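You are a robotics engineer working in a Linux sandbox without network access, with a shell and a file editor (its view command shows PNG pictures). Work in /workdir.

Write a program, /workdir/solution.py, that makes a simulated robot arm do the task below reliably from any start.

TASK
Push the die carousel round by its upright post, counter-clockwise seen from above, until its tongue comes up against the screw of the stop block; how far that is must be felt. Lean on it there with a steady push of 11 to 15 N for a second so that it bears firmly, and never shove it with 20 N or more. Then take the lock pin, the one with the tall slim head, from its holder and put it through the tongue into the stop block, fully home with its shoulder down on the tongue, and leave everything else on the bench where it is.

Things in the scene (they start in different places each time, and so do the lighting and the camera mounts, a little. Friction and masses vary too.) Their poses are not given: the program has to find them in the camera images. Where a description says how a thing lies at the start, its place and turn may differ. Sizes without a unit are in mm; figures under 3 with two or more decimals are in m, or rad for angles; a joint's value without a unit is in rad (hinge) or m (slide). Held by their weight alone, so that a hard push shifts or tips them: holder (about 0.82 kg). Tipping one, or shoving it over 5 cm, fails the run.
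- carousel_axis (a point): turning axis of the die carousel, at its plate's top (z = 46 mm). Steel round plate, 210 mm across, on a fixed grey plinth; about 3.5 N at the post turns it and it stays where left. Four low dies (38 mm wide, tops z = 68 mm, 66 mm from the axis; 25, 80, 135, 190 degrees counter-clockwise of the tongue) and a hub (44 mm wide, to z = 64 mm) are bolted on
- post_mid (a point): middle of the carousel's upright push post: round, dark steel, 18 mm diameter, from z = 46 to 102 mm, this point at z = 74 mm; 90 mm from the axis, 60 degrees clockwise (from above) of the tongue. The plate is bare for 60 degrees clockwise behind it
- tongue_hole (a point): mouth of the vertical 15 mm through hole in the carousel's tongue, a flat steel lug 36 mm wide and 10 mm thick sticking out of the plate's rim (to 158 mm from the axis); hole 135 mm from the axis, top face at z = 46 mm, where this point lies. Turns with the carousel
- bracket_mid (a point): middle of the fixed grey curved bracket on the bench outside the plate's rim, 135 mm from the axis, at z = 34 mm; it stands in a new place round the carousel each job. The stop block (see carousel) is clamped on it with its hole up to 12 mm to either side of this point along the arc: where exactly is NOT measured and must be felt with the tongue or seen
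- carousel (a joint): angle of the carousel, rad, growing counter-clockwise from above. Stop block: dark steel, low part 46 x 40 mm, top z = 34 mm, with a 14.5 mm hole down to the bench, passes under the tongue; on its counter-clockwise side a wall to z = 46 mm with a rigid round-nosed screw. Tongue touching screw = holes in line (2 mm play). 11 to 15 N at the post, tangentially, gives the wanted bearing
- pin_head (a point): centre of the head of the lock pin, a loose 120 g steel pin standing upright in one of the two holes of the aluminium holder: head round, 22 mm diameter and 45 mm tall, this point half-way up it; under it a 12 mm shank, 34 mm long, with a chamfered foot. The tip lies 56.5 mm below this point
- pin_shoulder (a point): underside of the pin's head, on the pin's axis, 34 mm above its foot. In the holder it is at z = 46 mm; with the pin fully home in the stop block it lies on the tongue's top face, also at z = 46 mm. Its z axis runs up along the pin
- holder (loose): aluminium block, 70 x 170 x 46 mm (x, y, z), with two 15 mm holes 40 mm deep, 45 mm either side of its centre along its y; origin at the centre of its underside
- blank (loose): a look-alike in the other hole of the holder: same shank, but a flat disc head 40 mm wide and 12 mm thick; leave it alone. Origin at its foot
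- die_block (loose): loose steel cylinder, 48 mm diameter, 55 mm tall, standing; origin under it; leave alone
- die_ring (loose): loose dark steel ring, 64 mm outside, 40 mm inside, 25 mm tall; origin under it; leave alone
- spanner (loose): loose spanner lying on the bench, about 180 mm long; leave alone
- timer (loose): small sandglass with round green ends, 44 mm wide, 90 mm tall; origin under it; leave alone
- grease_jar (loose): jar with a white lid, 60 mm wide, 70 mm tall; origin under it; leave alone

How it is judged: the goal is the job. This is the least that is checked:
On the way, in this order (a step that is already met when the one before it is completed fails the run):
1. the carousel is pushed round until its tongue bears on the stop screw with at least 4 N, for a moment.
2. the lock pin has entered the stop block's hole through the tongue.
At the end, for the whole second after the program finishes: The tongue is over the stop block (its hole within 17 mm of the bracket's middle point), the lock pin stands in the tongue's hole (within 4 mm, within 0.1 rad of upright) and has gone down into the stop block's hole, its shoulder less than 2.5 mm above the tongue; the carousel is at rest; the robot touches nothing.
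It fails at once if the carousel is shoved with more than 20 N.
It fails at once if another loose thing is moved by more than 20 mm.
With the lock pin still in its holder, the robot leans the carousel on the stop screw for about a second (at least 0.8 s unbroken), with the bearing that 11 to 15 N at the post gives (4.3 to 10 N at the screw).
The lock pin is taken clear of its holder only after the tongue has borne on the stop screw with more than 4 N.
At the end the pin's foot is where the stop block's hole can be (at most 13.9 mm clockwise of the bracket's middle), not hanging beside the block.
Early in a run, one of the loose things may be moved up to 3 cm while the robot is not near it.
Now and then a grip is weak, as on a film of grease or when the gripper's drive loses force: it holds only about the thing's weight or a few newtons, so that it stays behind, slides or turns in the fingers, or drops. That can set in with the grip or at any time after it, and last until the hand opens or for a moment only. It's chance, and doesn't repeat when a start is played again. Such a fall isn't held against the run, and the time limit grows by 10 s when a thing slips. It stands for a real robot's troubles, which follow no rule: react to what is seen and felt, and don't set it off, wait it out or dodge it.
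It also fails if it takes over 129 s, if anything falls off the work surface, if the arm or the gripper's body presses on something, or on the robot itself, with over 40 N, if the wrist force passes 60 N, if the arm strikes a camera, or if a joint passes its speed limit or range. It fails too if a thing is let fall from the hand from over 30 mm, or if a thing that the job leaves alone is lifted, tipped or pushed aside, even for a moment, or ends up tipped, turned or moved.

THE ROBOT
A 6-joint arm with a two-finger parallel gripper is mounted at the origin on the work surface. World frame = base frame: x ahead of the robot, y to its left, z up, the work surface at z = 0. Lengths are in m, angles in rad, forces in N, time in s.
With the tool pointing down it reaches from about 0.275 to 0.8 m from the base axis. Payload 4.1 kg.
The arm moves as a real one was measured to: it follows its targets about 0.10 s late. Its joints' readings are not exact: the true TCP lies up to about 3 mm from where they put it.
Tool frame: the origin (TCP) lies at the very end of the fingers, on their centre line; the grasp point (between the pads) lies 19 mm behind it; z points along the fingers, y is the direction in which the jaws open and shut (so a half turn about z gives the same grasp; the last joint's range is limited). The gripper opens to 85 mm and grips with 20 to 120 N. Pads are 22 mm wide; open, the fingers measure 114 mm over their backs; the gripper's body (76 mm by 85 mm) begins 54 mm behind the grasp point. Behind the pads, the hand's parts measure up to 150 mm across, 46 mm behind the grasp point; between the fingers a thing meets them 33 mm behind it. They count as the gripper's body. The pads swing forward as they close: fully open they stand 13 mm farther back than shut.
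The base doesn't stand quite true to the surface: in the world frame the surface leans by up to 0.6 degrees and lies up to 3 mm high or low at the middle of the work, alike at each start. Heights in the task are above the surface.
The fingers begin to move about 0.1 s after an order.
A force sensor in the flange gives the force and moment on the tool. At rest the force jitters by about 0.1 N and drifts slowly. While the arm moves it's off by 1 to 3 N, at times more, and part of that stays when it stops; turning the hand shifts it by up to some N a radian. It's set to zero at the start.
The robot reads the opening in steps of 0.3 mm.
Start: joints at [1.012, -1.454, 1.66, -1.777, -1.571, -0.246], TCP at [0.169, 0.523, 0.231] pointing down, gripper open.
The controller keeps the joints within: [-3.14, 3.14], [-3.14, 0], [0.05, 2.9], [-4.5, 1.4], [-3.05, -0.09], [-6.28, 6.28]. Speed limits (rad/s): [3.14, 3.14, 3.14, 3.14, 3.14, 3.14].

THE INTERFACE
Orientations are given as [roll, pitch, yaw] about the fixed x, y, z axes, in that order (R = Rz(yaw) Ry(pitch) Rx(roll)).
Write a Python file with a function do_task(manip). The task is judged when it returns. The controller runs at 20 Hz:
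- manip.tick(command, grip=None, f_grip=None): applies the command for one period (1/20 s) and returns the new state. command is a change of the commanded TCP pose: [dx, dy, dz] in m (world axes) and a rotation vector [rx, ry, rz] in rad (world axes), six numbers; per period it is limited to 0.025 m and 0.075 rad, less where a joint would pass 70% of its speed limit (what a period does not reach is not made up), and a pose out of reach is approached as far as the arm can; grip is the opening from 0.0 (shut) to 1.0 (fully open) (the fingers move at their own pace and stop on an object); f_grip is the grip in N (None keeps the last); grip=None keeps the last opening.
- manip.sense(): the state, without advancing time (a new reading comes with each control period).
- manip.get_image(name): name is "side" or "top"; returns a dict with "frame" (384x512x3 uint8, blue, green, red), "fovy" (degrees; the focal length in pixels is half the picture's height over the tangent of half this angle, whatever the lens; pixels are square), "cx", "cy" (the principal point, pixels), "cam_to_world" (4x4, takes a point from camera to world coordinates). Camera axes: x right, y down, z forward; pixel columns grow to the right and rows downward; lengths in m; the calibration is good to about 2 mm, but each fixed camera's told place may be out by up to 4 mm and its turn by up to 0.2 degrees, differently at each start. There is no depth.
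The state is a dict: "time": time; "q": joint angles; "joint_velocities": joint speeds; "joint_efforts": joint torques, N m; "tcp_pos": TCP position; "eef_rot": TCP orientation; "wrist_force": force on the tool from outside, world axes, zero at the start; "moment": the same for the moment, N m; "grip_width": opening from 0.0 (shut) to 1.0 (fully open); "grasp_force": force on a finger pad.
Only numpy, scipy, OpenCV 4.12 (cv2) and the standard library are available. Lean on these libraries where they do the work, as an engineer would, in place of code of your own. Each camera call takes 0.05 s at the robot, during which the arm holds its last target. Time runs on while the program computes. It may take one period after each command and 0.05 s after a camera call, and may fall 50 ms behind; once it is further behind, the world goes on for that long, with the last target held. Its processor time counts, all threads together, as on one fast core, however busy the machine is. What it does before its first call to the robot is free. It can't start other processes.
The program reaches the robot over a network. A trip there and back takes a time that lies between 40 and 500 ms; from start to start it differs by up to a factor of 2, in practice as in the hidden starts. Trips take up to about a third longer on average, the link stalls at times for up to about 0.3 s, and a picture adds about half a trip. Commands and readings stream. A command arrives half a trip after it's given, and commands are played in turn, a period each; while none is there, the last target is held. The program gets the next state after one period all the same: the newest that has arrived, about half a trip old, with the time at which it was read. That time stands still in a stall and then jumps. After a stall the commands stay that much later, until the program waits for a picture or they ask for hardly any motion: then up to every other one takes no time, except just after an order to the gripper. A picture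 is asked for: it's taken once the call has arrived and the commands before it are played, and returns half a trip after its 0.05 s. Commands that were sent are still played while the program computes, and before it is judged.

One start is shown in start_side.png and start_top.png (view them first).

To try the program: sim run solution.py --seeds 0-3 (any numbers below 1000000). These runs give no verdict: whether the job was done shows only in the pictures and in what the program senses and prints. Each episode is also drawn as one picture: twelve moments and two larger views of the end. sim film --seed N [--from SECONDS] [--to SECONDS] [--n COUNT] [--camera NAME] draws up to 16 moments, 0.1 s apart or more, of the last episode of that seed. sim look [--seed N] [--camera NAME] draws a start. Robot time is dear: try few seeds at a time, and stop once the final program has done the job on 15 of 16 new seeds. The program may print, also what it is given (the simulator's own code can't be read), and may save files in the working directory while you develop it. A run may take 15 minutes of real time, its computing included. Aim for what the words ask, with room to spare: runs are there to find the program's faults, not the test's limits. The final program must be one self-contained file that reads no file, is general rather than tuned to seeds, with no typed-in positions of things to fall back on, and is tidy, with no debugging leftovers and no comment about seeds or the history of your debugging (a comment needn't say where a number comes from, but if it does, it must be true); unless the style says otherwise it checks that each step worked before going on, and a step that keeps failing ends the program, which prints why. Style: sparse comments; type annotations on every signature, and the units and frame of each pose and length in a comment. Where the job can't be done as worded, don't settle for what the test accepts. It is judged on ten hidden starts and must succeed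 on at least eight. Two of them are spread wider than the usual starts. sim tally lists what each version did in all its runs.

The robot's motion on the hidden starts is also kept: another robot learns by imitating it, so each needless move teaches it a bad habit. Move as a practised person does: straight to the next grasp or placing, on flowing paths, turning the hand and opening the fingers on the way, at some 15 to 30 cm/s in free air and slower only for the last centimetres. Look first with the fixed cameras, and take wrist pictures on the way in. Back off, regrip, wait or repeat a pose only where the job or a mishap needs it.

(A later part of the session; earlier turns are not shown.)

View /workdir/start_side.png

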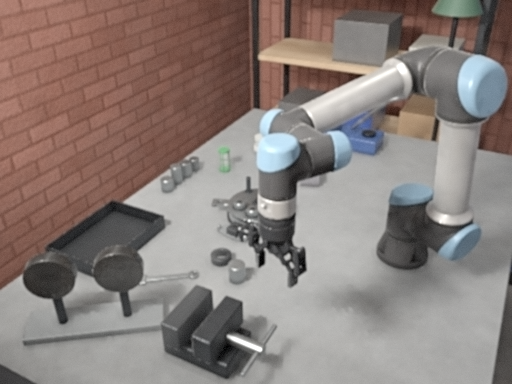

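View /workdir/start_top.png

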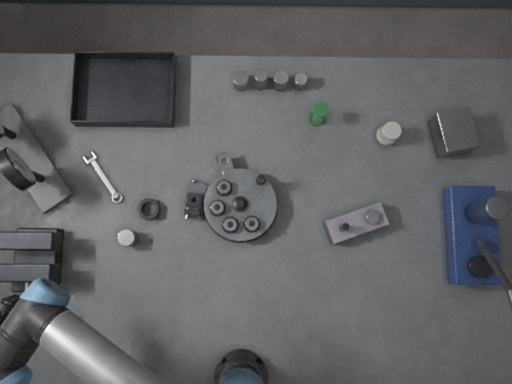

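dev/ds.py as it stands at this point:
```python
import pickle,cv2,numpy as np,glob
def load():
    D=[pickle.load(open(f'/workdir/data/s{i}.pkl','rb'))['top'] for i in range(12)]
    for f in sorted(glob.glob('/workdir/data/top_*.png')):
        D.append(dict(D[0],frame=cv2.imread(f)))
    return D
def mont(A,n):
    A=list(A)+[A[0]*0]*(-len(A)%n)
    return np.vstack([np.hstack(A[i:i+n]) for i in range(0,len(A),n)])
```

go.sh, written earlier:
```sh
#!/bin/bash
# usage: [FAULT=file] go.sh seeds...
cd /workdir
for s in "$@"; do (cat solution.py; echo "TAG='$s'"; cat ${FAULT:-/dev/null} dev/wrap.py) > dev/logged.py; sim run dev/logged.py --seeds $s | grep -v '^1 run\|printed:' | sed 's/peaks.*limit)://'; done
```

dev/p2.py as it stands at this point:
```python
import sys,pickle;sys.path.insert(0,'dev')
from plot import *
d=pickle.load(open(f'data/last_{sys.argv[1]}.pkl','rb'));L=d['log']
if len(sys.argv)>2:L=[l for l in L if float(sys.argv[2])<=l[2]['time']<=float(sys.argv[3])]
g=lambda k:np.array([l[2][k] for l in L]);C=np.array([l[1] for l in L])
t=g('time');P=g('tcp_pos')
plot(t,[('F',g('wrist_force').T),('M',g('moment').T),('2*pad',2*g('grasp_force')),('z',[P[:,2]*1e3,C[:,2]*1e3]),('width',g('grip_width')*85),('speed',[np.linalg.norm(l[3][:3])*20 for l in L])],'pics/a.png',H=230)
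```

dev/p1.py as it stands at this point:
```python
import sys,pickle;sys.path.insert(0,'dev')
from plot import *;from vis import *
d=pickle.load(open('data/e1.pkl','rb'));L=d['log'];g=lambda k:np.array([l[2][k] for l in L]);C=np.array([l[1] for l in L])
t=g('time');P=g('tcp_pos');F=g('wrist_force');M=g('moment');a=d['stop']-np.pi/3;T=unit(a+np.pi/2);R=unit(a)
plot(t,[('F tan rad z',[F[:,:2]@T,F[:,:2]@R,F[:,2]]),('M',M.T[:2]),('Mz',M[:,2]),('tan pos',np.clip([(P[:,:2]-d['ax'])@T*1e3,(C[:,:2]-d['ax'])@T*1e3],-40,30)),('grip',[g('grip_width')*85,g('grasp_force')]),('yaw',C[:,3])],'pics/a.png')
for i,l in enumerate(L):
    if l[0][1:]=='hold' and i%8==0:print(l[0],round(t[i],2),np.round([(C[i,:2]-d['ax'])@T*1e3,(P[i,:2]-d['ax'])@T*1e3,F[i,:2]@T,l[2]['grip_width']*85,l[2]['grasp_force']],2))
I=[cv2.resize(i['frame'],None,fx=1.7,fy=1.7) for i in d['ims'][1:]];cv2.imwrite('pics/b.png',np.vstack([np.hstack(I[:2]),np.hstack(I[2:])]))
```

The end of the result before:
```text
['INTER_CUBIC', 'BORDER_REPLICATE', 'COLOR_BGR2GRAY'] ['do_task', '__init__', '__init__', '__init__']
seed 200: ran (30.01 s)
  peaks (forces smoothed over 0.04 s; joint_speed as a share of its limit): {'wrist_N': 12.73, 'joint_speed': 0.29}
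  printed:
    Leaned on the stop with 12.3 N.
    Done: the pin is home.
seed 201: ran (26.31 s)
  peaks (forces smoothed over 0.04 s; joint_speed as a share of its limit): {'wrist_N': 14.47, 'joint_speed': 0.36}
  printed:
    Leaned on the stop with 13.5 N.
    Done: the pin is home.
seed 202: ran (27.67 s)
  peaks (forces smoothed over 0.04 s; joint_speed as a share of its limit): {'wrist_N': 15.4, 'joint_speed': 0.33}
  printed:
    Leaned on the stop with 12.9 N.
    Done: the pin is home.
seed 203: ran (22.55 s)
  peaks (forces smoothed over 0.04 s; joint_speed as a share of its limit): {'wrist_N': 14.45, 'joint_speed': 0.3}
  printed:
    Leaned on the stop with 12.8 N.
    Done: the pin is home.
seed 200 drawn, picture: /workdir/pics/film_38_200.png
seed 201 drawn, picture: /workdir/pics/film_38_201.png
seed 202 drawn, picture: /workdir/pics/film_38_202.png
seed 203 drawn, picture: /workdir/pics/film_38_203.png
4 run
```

```bash
cd /workdir; for r in 204-207 208-211 212-215; do sim run solution.py --seeds $r | grep -v 'printed:\|drawn' | sed 's/peaks.*limit)://'; done
cat > dev/ends.py <<'E'
import sys,glob,cv2;sys.path.insert(0,'dev')
from ds import *
F=[cv2.imread(sorted(glob.glob(f'pics/film_*_{s}.png'))[-1]) for s in range(200,216)]
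cv2.imwrite('pics/a.png',mont([cv2.resize(f[830:980,810:1000],None,fx=2.5,fy=2.5,interpolation=cv2.INTER_CUBIC) for f in F],4))
cv2.imwrite('pics/b.png',mont([f[740:1030,70:540] for f in F],4))
E
python3 dev/ends.py
```

View /workdir/pics/a.png

View /workdir/pics/b.png

```text
seed 204: ran (26.99 s)
   {'wrist_N': 12.85, 'joint_speed': 0.26}
    Leaned on the stop with 12.6 N.
    Done: the pin is home.
seed 205: ran (27.53 s)
   {'wrist_N': 13.37, 'joint_speed': 0.38}
    Leaned on the stop with 12.7 N.
    Done: the pin is home.
seed 206: ran (25.03 s)
   {'wrist_N': 14.22, 'joint_speed': 0.52}
    Leaned on the stop with 13.1 N.
    Done: the pin is home.
seed 207: ran (29.01 s)
   {'wrist_N': 13.37, 'joint_speed': 0.36}
    Leaned on the stop with 12.8 N.
    Done: the pin is home.
4 run
seed 208: ran (25.99 s)
   {'wrist_N': 14.9, 'joint_speed': 0.47}
    Leaned on the stop with 13.8 N.
    Done: the pin is home.
seed 209: ran (30.38 s)
   {'wrist_N': 12.62, 'joint_speed': 0.32}
    Leaned on the stop with 12.4 N.
    Done: the pin is home.
seed 210: ran (31.3 s)
   {'wrist_N': 14.24, 'joint_speed': 0.34}
    Leaned on the stop with 12.8 N.
    Done: the pin is home.
seed 211: ran (28.4 s)
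   {'wrist_N': 13.3, 'joint_speed': 0.4}
    Leaned on the stop with 12.8 N.
    Done: the pin is home.
4 run
seed 212: ran (26.33 s)
   {'wrist_N': 14.96, 'joint_speed': 0.48}
    Leaned on the stop with 14.0 N.
    Done: the pin is home.
seed 213: ran (123.73 s)
   {'wrist_N': 13.4, 'joint_speed': 0.33}
    Leaned on the stop with 12.5 N.
    Stopped: out of time.
seed 214: ran (26.67 s)
   {'wrist_N': 13.44, 'joint_speed': 0.53}
    Leaned on the stop with 13.0 N.
    Done: the pin is home.
seed 215: ran (26.07 s)
   {'wrist_N': 13.93, 'joint_speed': 0.38}
    Leaned on the stop with 13.2 N.
    Done: the pin is home.
4 run
```

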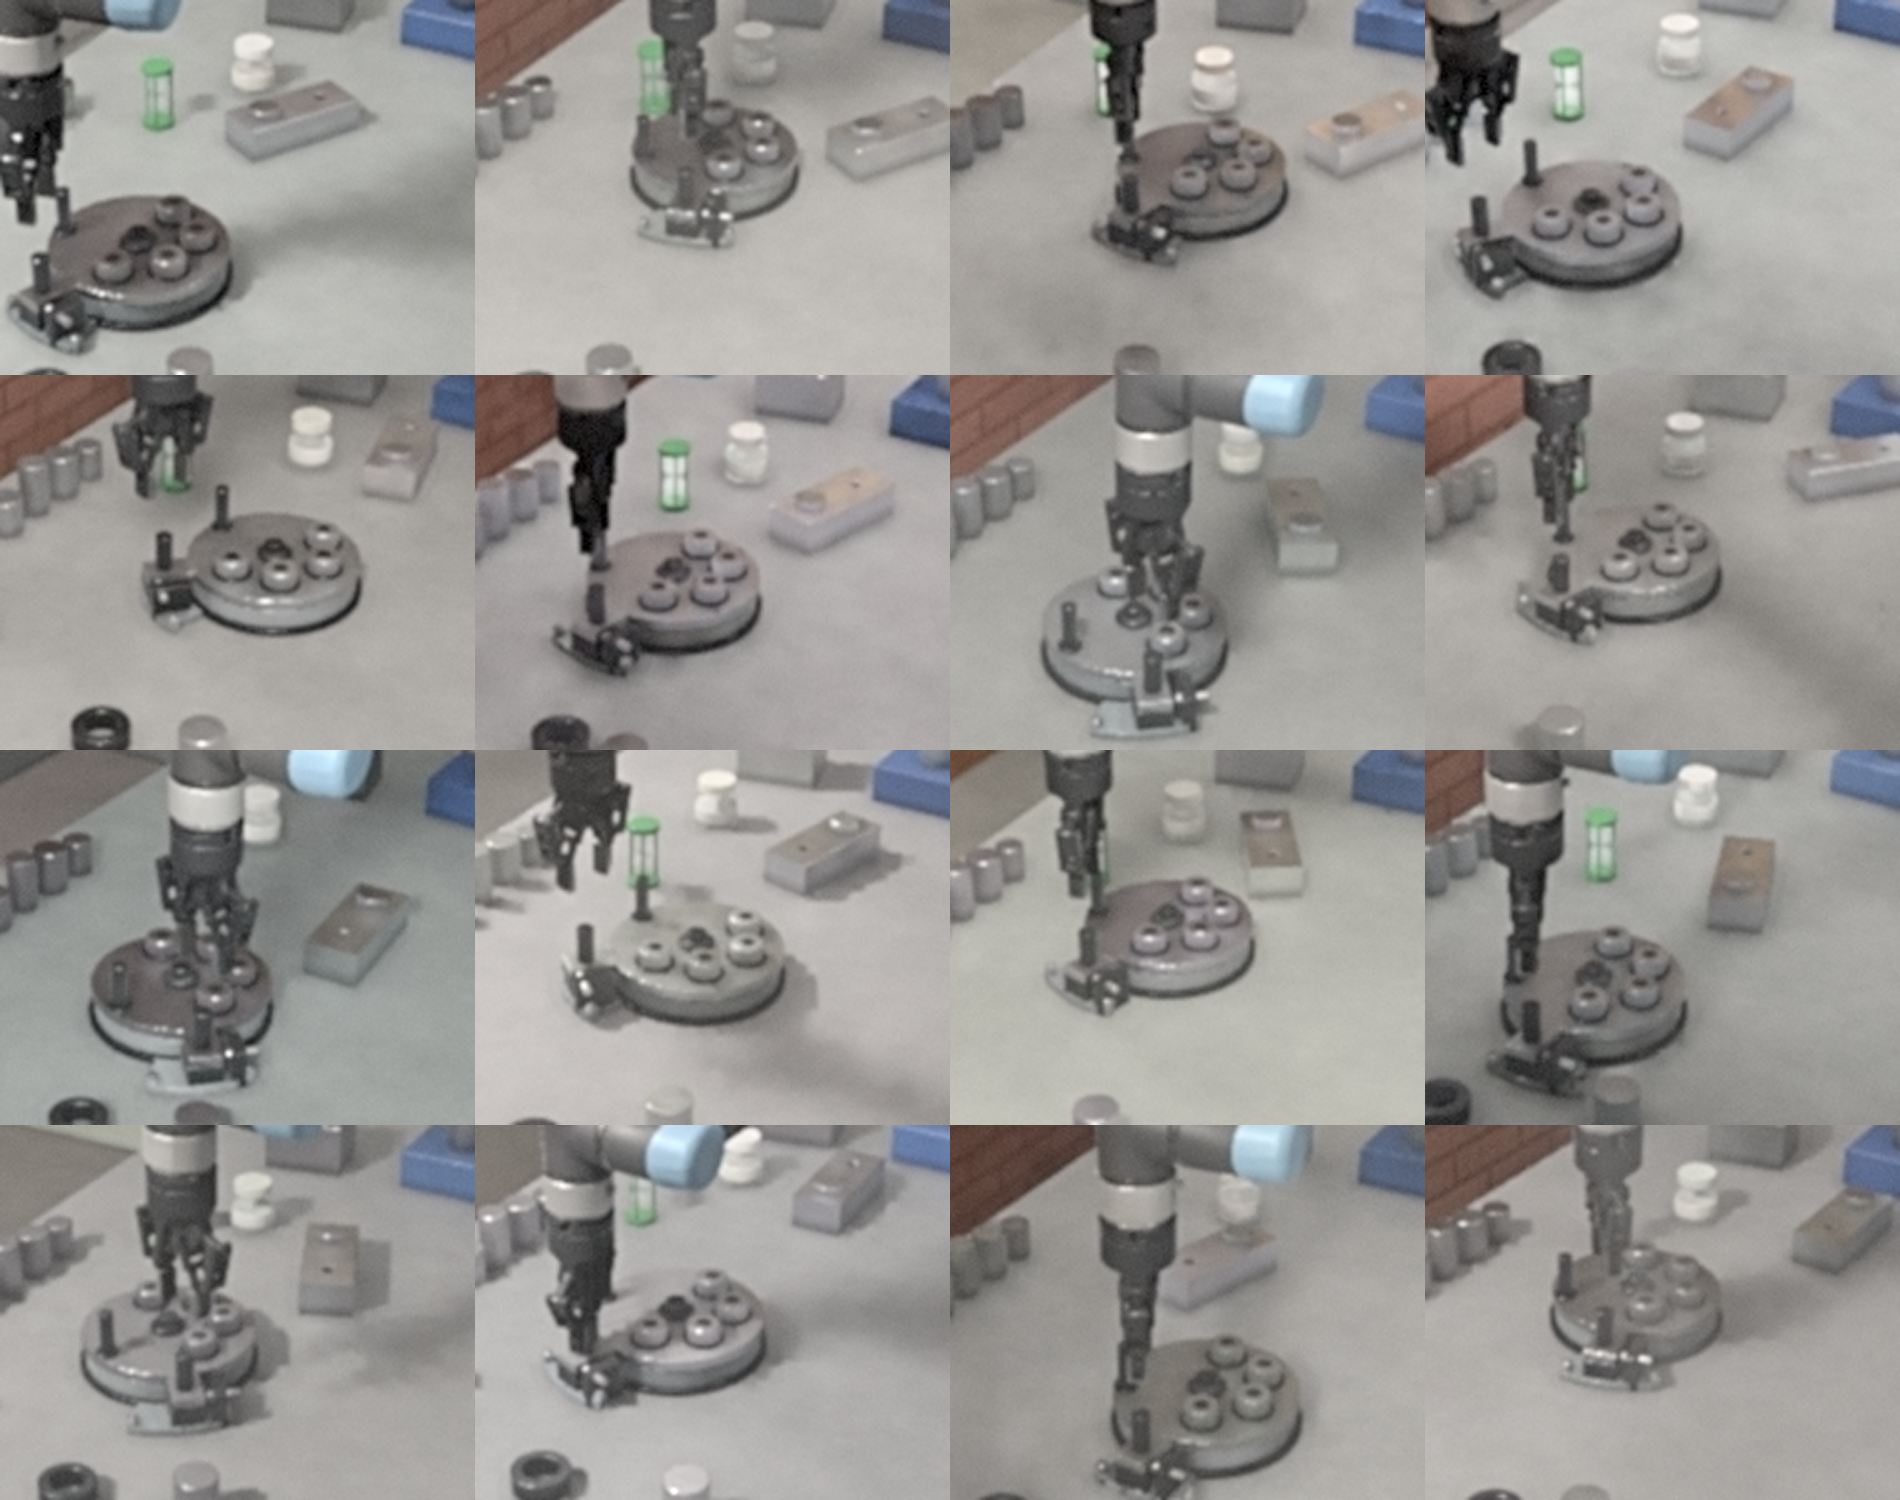

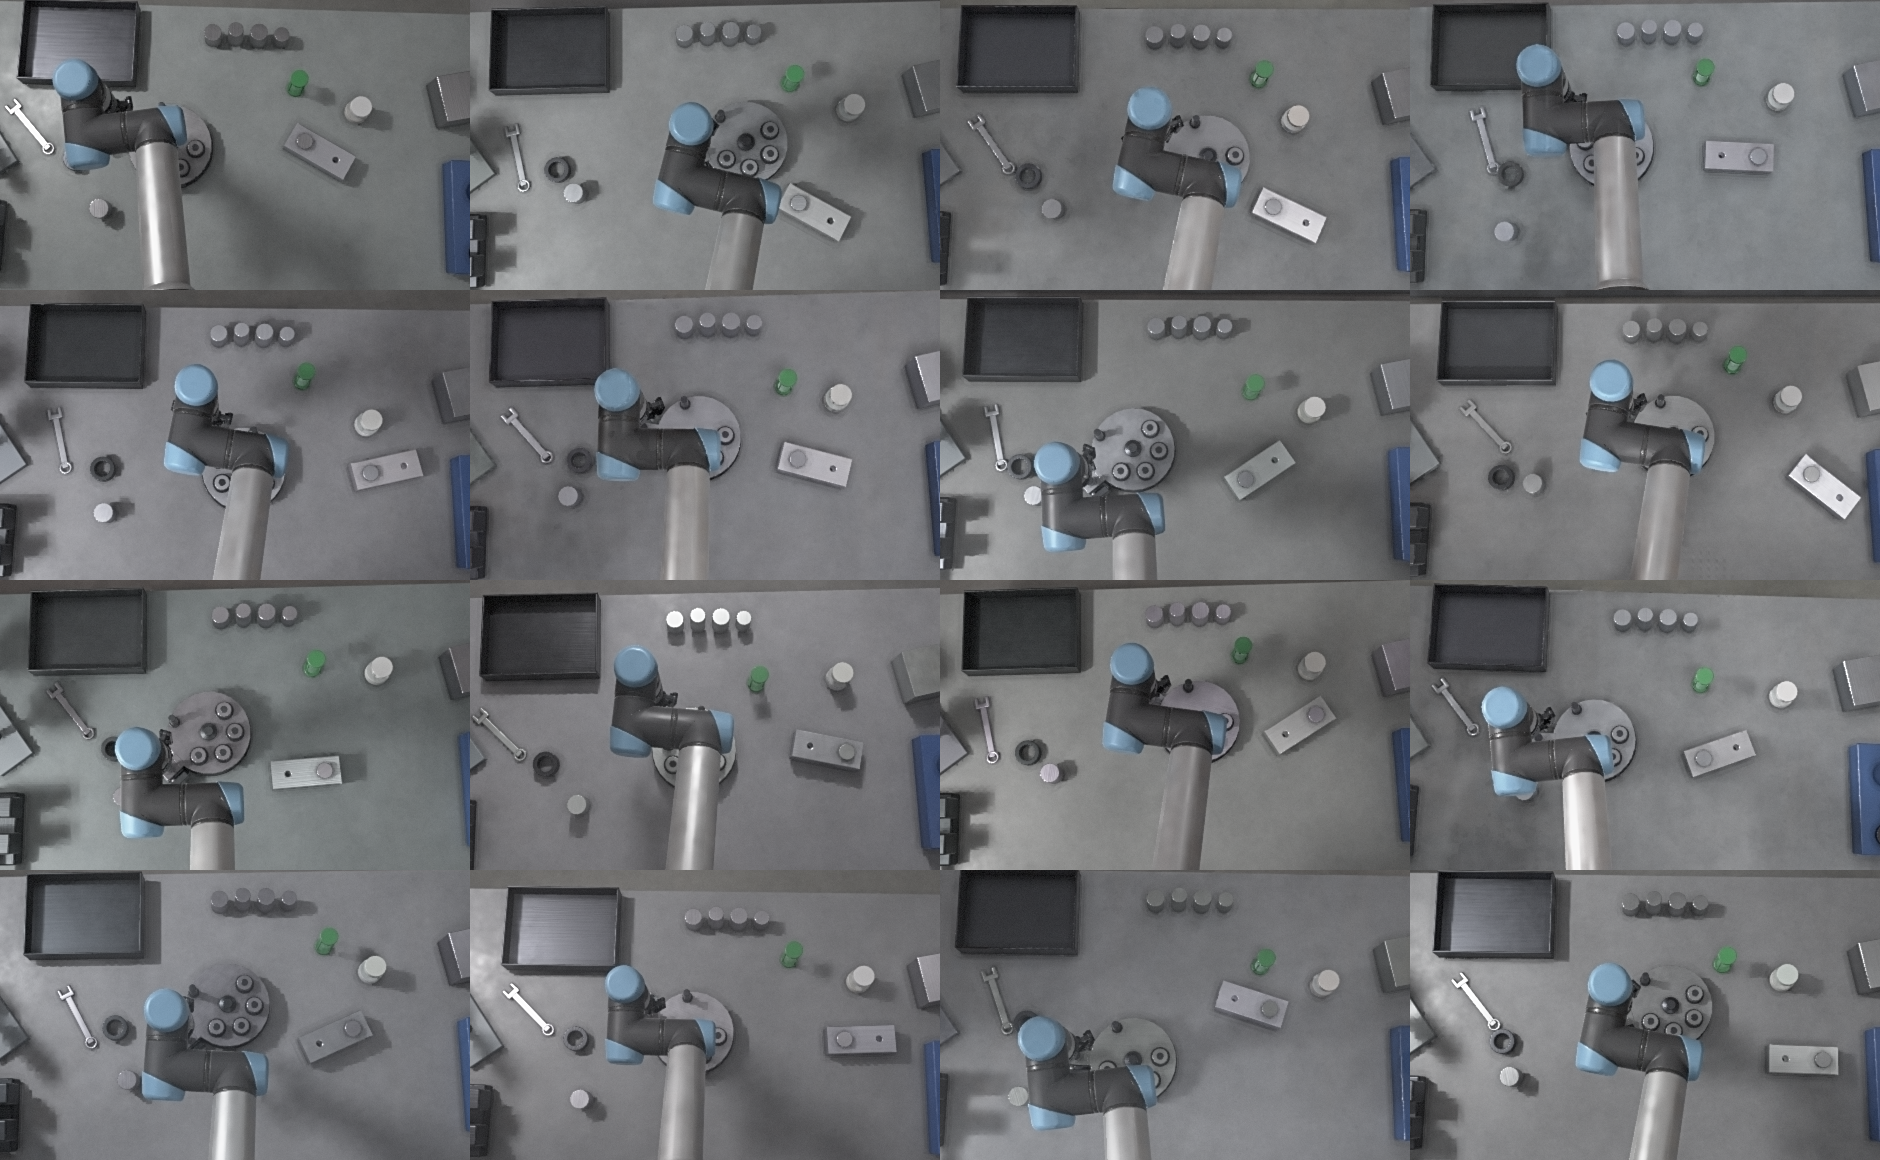

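```bash
cd /workdir; sim film --seed 213 --from 19 --to 34 --n 16 --camera side; echo 'DEADLINE = 36.0' > dev/f_short.py; FAULT=dev/f_short.py dev/go.sh 213; python3 dev/p2.py 213 17 36
```

View /workdir/pics/a.png

```text
picture: /workdir/pics/part_0_213.png
seed 213: ran (37.73 s)
   {'wrist_N': 13.05, 'joint_speed': 0.33}
    Leaned on the stop with 12.5 N.
    lean 12.5 N max 12.5 for 1.3 s shift [ 1.8 -3.8]
      feel t=27.1 [600.4 130.8  90.9] [ 1.5  0.4 -0.3] slipped pad 29.5
      feel t=29.9 [601.4 131.   88.4] None slipped pad 29.5
    Stopped: out of time.
seed 213 drawn, picture: /workdir/pics/film_51_213.png
```

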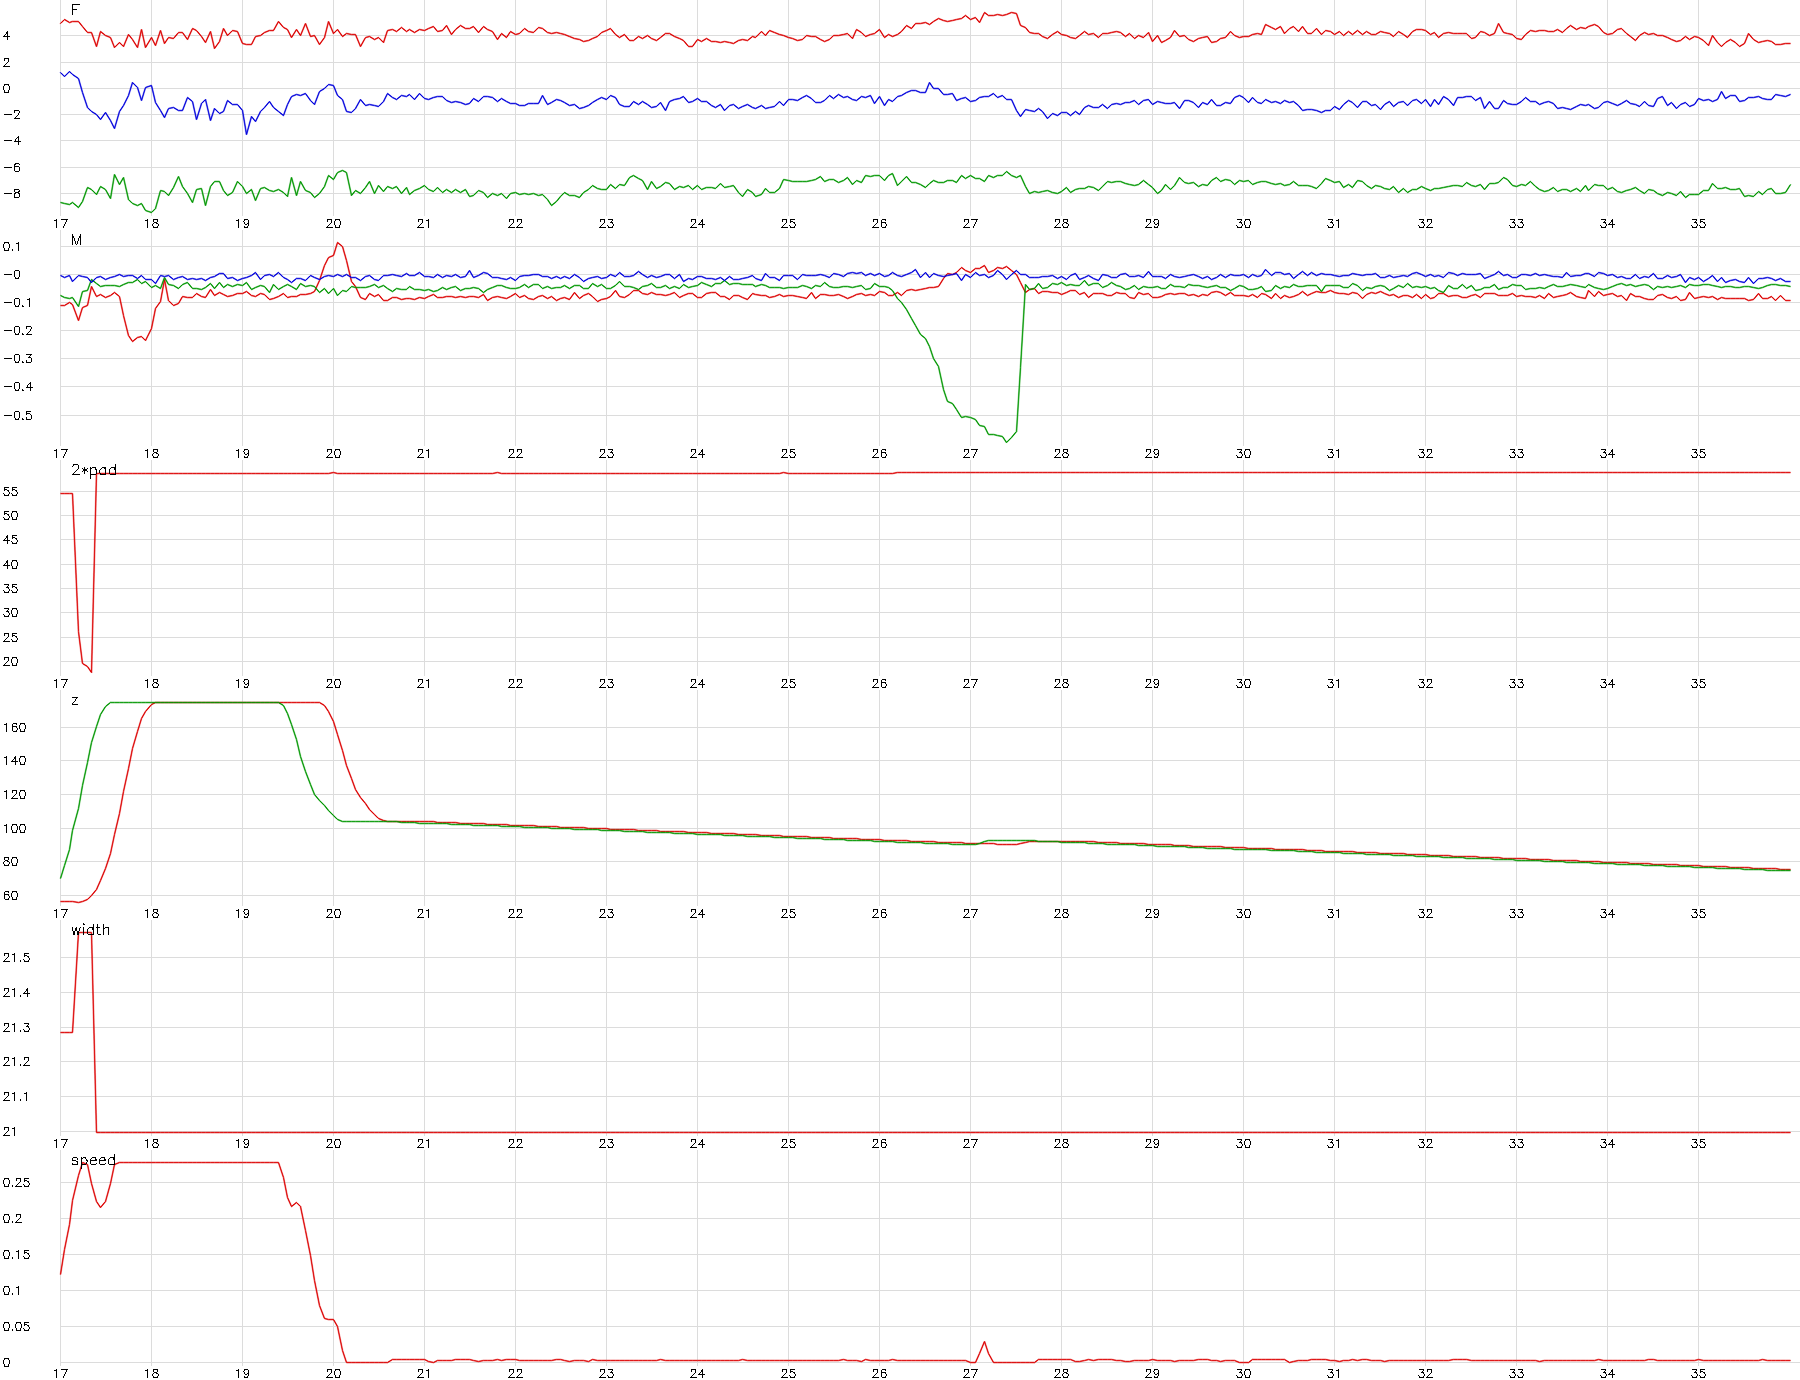

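View /workdir/pics/part_0_213.png

```bash
cd /workdir; ls pics/*213*; python3 - <<'E'
import cv2,glob,numpy as np
F=[cv2.imread(f) for f in sorted(glob.glob('pics/film_*_213.png'))]
a=np.hstack([cv2.resize(f[840:960,830:930],None,fx=8,fy=8,interpolation=cv2.INTER_CUBIC) for f in F])
t=[cv2.resize(F[0][r*225+55:r*225+150,c*300+100:c*300+150],None,fx=5,fy=5,interpolation=cv2.INTER_CUBIC) for r in range(3) for c in range(4)]
b=np.vstack([np.hstack(t[:6]),np.hstack(t[6:])]);b=np.pad(b,((0,0),(0,100),(0,0)))
cv2.imwrite('pics/b.png',np.vstack([a,b]))
E
```

View /workdir/pics/b.png

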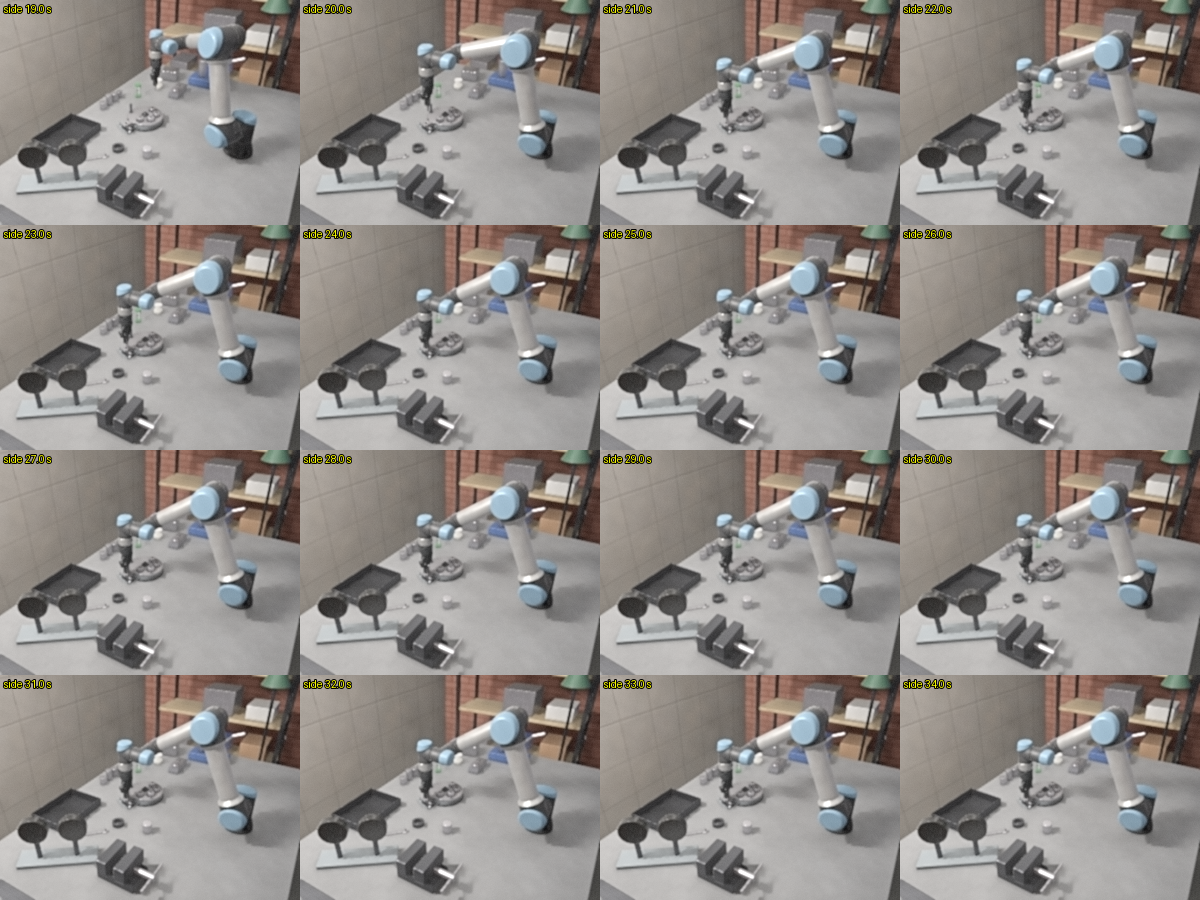

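```text
pics/film_50_213.png
pics/film_51_213.png
pics/part_0_213.png
```

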